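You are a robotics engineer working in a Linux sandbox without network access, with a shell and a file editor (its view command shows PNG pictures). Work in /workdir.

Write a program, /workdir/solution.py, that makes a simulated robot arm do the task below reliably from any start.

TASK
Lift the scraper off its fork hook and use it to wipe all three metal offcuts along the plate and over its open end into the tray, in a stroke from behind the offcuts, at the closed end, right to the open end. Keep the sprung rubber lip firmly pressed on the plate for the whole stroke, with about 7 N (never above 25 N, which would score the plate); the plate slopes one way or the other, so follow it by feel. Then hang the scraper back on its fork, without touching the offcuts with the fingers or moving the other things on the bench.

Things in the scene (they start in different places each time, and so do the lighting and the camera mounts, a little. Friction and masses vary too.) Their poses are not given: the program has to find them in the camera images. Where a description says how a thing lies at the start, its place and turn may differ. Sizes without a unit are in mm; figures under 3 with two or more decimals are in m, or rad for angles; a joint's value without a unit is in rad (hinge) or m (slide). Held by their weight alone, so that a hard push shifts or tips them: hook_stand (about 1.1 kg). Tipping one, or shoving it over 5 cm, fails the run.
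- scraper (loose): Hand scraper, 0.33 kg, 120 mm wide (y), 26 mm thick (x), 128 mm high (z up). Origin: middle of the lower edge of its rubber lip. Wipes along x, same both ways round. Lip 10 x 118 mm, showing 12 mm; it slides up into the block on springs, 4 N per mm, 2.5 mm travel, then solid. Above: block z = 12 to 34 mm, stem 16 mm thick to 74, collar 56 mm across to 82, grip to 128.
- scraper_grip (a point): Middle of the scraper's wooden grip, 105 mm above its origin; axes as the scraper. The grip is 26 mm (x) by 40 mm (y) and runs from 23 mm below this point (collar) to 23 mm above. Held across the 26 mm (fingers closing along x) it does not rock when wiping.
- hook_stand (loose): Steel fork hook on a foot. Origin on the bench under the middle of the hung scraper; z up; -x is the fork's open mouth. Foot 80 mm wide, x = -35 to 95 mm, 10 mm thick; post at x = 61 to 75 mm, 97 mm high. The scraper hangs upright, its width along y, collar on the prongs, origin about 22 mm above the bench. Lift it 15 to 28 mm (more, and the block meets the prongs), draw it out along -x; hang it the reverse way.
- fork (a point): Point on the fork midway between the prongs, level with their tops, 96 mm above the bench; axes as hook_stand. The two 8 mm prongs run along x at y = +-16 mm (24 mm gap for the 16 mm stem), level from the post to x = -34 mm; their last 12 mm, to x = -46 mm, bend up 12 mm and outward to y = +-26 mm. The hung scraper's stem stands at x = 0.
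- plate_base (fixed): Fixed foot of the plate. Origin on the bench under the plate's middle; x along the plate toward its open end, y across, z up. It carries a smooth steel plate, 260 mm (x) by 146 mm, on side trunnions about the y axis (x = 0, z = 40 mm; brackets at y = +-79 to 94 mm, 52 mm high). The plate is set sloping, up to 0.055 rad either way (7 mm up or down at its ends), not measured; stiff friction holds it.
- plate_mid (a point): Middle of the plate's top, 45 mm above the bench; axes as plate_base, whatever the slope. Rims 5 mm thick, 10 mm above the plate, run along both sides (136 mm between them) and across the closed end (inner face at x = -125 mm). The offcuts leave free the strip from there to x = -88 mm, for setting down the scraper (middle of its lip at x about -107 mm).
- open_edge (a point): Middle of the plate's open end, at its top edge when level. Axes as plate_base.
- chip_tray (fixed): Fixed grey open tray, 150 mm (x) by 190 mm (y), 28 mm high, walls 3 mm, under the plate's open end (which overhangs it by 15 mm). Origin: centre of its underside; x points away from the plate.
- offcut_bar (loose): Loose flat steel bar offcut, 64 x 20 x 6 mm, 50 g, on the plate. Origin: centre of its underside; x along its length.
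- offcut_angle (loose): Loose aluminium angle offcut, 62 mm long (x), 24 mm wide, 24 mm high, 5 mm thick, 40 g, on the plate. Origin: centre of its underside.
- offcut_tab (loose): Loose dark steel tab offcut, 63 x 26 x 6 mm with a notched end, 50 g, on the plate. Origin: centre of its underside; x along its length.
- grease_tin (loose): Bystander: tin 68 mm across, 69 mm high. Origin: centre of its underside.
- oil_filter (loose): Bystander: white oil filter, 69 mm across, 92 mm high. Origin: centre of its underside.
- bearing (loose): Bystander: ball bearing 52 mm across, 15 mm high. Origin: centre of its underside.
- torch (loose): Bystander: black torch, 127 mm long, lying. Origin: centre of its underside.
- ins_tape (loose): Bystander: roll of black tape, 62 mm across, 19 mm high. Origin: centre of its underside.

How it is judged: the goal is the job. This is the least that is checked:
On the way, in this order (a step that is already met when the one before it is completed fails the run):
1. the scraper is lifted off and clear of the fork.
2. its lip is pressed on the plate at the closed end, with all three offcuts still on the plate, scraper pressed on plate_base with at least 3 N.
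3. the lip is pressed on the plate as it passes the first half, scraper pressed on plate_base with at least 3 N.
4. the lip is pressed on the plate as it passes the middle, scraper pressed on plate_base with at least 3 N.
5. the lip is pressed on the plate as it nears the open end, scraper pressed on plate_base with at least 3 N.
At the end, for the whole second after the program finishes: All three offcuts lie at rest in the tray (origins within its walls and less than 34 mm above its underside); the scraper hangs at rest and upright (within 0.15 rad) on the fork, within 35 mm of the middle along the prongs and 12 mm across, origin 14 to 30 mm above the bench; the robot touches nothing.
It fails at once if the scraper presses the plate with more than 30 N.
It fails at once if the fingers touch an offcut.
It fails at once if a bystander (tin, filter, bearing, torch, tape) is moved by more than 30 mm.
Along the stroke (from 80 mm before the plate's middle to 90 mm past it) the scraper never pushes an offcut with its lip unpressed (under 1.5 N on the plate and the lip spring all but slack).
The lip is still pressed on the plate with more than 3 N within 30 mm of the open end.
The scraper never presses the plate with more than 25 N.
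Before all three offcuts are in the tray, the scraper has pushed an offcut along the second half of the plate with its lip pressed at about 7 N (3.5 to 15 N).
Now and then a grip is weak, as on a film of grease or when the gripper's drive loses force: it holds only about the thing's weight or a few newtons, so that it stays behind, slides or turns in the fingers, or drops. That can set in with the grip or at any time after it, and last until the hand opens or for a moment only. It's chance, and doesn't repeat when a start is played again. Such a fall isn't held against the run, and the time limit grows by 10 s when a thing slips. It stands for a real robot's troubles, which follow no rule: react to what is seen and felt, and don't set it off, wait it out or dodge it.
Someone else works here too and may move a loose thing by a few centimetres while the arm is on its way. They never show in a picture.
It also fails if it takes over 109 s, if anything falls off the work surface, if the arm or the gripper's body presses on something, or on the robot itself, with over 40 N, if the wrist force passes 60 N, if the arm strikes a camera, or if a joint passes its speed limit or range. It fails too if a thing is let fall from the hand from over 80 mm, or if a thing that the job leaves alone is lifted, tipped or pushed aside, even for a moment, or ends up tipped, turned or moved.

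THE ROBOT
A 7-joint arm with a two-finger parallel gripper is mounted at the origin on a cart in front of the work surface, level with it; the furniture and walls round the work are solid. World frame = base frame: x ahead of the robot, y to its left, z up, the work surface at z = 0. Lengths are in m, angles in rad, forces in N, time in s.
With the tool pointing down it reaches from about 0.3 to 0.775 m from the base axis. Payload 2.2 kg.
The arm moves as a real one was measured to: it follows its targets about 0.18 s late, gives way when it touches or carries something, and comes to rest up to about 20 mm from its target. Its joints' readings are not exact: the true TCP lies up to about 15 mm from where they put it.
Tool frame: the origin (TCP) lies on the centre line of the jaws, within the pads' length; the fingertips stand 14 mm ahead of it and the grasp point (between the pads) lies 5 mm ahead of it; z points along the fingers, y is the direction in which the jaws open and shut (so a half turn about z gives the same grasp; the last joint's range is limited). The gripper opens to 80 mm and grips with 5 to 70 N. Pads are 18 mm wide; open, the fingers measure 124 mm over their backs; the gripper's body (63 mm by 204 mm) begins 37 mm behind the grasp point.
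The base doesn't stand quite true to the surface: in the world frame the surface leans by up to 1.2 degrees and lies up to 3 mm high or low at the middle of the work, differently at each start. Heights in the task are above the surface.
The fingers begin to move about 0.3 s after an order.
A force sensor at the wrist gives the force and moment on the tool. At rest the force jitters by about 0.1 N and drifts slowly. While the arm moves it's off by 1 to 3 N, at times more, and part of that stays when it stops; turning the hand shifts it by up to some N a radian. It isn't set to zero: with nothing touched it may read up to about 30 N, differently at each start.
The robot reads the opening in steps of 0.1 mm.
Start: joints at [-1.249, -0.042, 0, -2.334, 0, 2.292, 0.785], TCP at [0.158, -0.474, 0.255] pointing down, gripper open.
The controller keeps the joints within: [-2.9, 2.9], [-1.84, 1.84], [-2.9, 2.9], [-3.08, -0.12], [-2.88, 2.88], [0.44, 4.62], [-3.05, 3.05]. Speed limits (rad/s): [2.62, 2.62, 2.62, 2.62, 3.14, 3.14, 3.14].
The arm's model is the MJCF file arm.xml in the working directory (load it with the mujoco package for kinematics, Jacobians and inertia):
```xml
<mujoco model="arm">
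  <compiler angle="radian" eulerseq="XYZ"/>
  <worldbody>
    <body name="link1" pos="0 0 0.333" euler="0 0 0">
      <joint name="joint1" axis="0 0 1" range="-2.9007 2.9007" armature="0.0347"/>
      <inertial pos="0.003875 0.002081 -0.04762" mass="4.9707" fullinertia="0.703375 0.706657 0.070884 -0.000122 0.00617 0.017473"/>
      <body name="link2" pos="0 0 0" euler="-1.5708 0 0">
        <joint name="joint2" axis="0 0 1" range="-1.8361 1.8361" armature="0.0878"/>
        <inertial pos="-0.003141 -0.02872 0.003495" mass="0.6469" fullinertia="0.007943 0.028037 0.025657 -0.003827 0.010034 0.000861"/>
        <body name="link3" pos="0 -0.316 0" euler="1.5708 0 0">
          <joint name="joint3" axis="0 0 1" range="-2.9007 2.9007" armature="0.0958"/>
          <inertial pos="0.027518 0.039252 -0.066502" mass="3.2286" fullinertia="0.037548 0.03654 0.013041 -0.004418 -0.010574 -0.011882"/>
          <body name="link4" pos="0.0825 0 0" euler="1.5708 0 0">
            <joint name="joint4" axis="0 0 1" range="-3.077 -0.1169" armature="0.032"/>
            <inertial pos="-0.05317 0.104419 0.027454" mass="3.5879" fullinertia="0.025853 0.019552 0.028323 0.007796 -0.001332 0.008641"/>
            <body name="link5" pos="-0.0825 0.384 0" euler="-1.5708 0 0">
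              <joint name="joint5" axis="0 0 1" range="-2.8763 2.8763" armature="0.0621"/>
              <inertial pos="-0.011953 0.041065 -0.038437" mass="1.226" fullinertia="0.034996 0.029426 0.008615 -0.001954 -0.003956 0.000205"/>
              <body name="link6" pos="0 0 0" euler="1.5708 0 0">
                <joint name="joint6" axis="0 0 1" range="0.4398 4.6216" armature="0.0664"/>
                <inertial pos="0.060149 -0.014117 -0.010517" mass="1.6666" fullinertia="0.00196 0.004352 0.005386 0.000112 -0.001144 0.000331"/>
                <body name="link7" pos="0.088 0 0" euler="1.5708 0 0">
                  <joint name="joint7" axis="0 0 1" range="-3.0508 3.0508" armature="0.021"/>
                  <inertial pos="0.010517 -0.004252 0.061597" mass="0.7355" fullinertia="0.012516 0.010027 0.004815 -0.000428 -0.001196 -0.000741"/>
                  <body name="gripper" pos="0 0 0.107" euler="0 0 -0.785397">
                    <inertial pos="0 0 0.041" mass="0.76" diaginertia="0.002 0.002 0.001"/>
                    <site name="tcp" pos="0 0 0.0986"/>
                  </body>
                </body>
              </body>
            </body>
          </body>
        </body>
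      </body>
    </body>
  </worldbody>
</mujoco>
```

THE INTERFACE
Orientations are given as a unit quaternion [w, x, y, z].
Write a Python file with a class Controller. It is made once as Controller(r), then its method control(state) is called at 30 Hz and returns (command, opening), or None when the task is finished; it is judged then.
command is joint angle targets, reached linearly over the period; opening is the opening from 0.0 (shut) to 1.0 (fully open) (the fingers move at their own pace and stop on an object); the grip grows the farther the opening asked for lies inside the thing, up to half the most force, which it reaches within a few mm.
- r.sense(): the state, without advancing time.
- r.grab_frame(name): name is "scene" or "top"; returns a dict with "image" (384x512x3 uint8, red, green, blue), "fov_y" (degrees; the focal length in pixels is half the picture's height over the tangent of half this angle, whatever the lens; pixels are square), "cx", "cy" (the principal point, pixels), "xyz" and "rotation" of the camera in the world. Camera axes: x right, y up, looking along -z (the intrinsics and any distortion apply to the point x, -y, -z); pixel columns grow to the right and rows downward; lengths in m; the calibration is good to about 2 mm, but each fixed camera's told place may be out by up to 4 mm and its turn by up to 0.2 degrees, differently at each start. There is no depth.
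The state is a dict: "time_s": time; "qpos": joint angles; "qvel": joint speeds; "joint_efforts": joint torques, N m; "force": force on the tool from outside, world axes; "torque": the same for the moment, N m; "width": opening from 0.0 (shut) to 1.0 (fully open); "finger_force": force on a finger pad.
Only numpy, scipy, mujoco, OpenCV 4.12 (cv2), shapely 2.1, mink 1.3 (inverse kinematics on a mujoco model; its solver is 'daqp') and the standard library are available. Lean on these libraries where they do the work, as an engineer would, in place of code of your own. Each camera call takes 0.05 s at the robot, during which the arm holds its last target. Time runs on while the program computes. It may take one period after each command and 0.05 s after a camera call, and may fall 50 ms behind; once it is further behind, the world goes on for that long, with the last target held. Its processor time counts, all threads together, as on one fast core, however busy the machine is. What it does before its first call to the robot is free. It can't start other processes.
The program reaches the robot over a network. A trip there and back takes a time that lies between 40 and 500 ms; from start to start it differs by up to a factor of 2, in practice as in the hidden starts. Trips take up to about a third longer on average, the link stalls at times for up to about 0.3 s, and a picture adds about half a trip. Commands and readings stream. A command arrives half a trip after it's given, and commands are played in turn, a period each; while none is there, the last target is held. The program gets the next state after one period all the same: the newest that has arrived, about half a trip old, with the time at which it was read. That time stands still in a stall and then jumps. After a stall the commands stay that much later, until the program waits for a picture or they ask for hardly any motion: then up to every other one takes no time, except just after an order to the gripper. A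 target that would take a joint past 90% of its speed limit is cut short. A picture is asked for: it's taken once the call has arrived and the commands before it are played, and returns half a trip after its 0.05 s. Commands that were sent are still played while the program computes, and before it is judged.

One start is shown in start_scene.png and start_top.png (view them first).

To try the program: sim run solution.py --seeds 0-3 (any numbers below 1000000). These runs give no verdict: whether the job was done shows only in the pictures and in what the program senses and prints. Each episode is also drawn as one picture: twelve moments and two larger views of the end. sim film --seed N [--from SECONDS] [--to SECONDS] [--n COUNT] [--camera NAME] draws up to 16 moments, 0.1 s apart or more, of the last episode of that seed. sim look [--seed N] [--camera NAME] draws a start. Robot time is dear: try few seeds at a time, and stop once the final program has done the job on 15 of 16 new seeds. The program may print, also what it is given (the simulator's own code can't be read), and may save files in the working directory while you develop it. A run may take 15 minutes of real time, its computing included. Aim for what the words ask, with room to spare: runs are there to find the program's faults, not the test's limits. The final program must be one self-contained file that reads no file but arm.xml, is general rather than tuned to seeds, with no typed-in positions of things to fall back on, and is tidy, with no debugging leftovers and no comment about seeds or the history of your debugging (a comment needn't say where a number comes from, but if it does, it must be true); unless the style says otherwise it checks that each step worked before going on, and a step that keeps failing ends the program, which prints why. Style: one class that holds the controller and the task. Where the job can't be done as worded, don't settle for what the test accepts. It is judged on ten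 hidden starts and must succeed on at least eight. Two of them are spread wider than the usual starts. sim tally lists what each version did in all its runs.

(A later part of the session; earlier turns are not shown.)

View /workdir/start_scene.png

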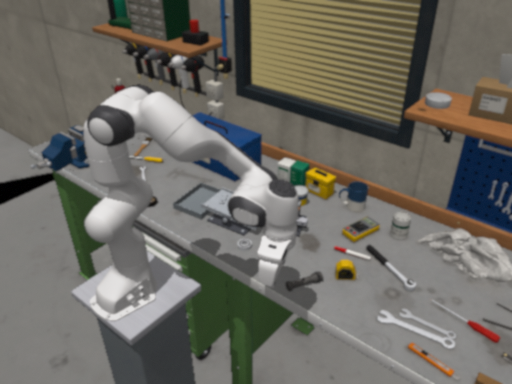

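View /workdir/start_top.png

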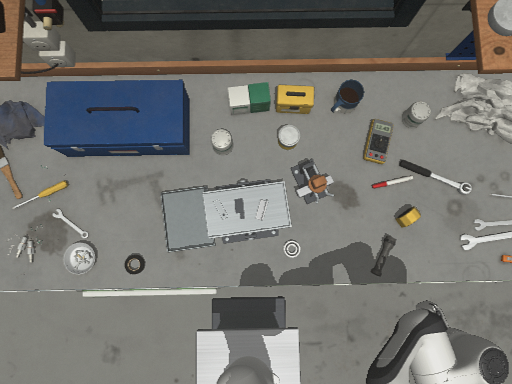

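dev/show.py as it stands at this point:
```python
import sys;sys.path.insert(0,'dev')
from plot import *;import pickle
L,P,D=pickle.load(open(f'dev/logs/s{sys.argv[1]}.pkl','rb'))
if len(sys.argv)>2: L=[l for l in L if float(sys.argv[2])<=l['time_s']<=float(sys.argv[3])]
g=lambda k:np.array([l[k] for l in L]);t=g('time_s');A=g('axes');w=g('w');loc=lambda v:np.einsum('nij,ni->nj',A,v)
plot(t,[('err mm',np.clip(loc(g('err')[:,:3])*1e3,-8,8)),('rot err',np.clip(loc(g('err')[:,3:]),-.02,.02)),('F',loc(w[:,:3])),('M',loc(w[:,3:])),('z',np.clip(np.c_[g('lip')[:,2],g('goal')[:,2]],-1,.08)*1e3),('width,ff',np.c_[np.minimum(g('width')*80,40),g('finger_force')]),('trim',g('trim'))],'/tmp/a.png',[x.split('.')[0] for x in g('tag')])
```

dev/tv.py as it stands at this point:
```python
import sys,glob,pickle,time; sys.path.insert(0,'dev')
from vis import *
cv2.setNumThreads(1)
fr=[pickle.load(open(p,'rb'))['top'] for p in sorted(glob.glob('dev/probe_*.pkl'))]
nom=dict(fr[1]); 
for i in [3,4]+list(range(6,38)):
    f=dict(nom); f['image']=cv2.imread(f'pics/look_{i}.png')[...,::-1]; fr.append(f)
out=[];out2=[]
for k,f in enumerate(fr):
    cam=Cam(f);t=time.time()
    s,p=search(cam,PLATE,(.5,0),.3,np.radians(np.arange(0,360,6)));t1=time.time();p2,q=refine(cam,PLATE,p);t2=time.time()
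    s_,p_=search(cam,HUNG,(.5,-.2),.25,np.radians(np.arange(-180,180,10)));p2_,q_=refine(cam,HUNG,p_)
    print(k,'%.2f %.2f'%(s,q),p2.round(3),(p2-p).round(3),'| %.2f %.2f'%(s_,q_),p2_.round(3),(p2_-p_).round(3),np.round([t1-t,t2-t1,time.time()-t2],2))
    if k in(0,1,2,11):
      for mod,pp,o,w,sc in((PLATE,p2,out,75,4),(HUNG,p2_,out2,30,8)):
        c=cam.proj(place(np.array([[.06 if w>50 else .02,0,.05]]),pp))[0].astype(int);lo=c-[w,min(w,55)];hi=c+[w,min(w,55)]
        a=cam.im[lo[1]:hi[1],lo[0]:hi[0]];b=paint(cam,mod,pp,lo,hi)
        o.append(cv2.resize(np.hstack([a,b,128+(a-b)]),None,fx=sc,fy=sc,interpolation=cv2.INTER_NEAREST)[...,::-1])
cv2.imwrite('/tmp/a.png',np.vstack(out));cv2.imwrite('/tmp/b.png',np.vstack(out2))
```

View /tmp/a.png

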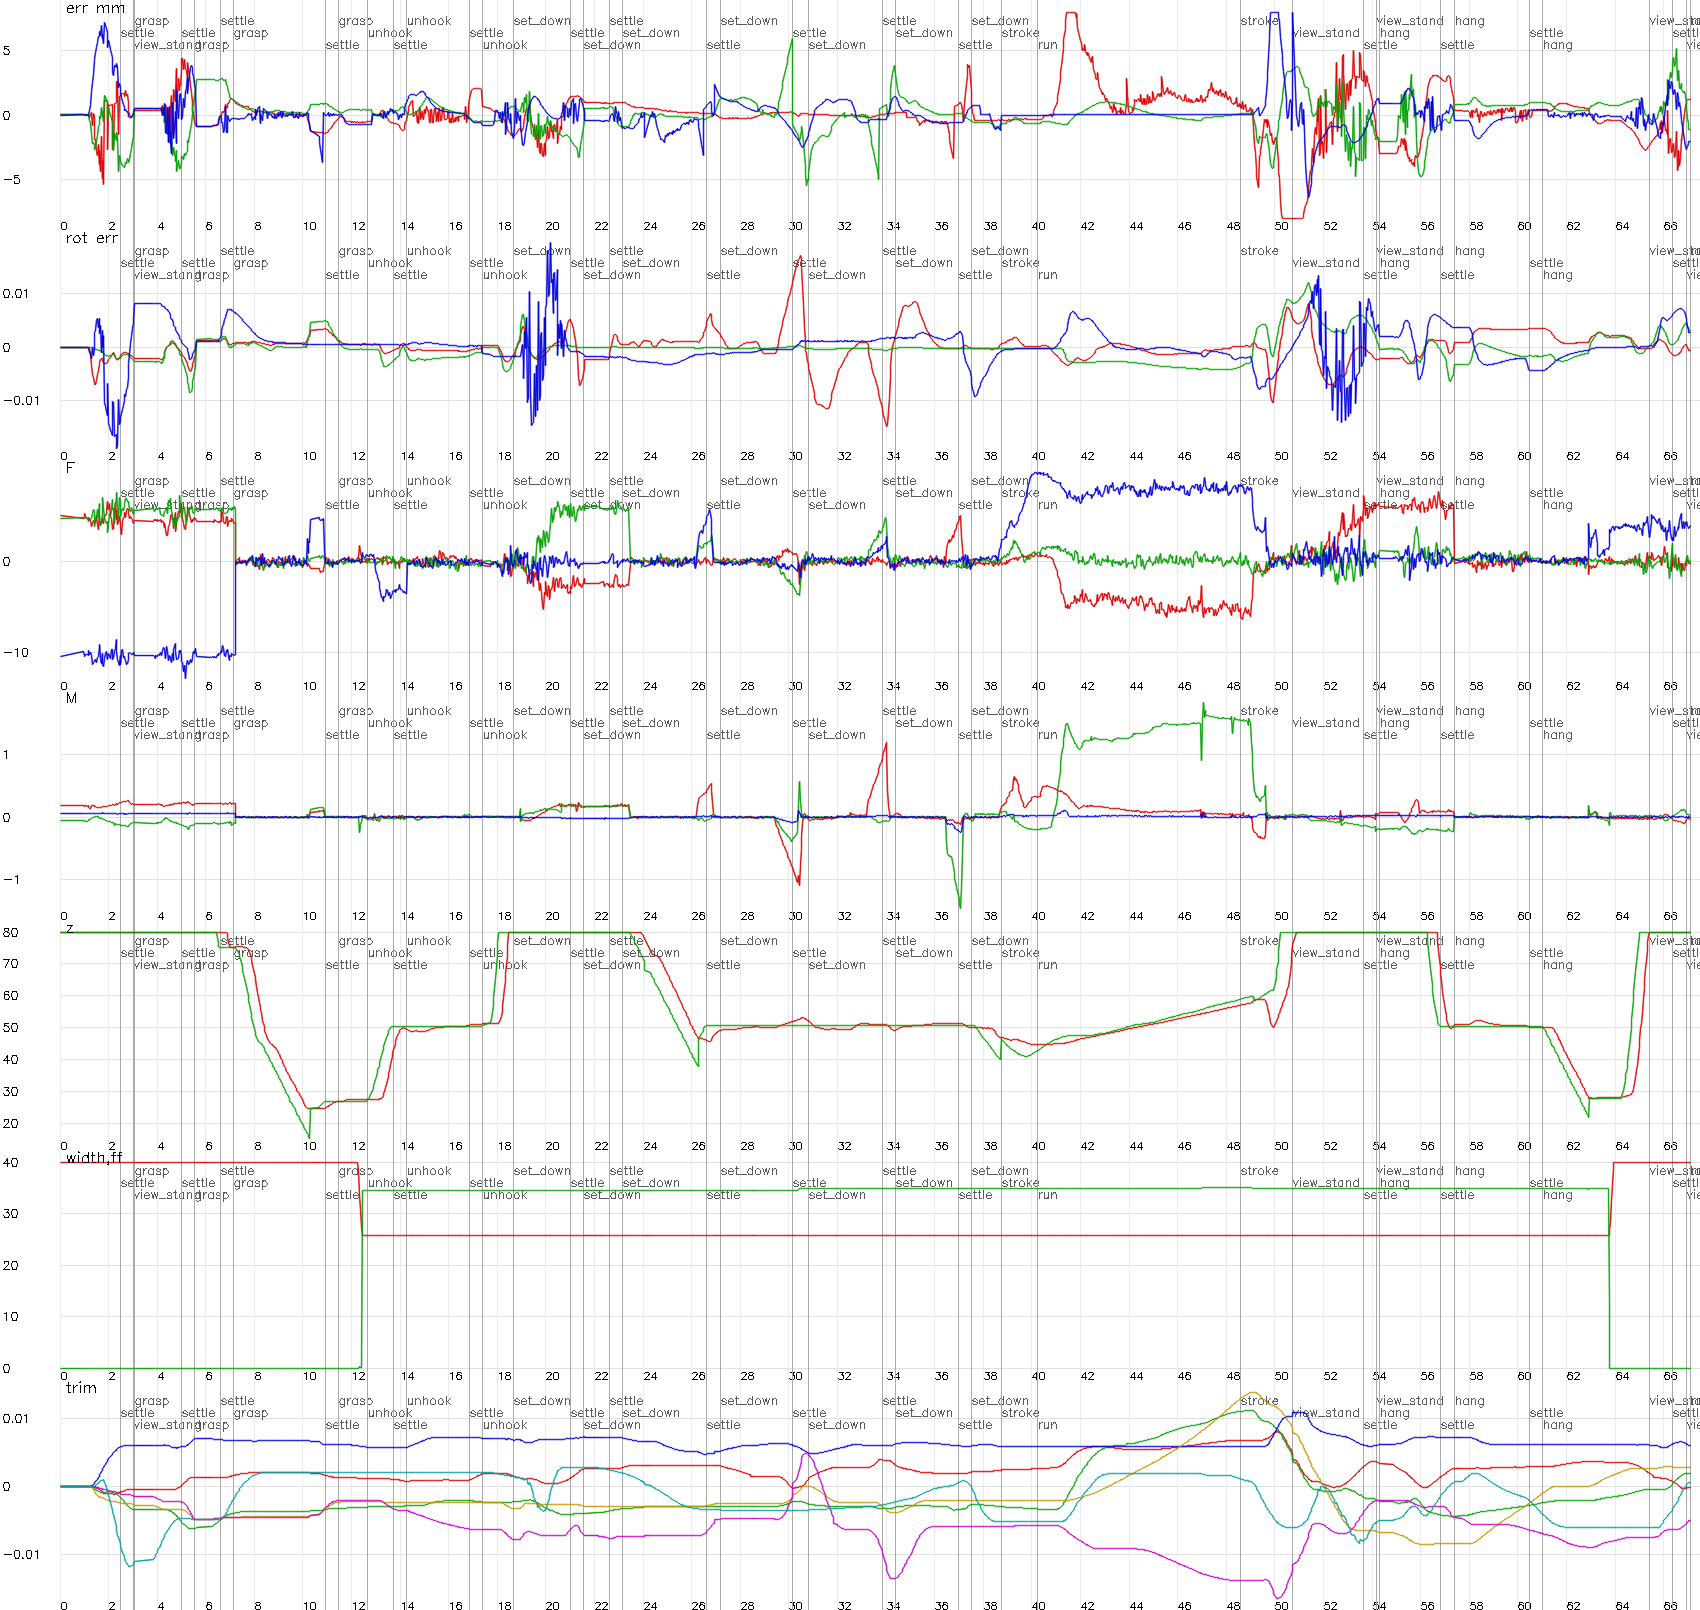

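View /workdir/pics/film_5_0.png

```bash
cd /workdir; python dev/show.py 1 20 37; cat > dev/pics.py <<'E'
import sys,pickle,cv2,numpy as np
L,P,D=pickle.load(open(f'dev/logs/s{sys.argv[1]}.pkl','rb'))
o=[]
for n,f,st,tag,sh in P:
    im=f['image'][...,::-1];im=im[120:300,150:420] if n=='top' else im[130:310,130:400];im=cv2.resize(im,None,fx=2,fy=2,interpolation=2);cv2.putText(im,'%d %.1f %s'%(len(o),st['time_s'],tag),(5,15),0,.5,(0,0,255));o.append(im)
if len(sys.argv)>2:o=[o[int(i)] for i in sys.argv[2:]]
while len(o)%3:o.append(o[0]*0)
cv2.imwrite('/tmp/b.png',np.vstack([np.hstack(o[i:i+3]) for i in range(0,len(o),3)]))
E
python dev/pics.py 1; sim film --seed 1 --from 23 --to 36 --n 6
```

View /tmp/a.png

View /tmp/b.png

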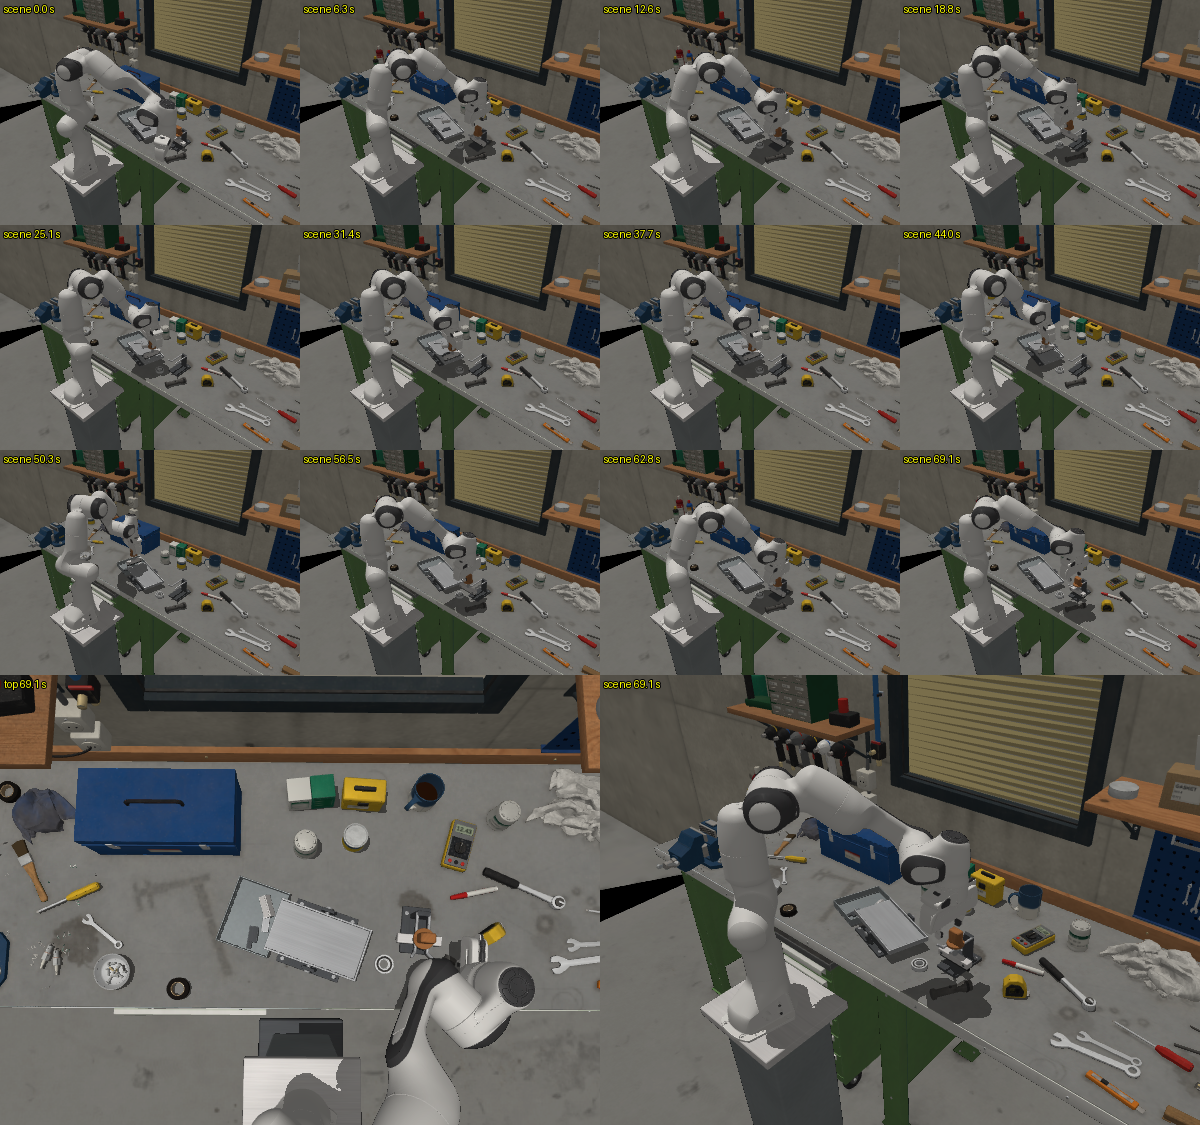

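```text
picture: /workdir/pics/part_0_1.png
```

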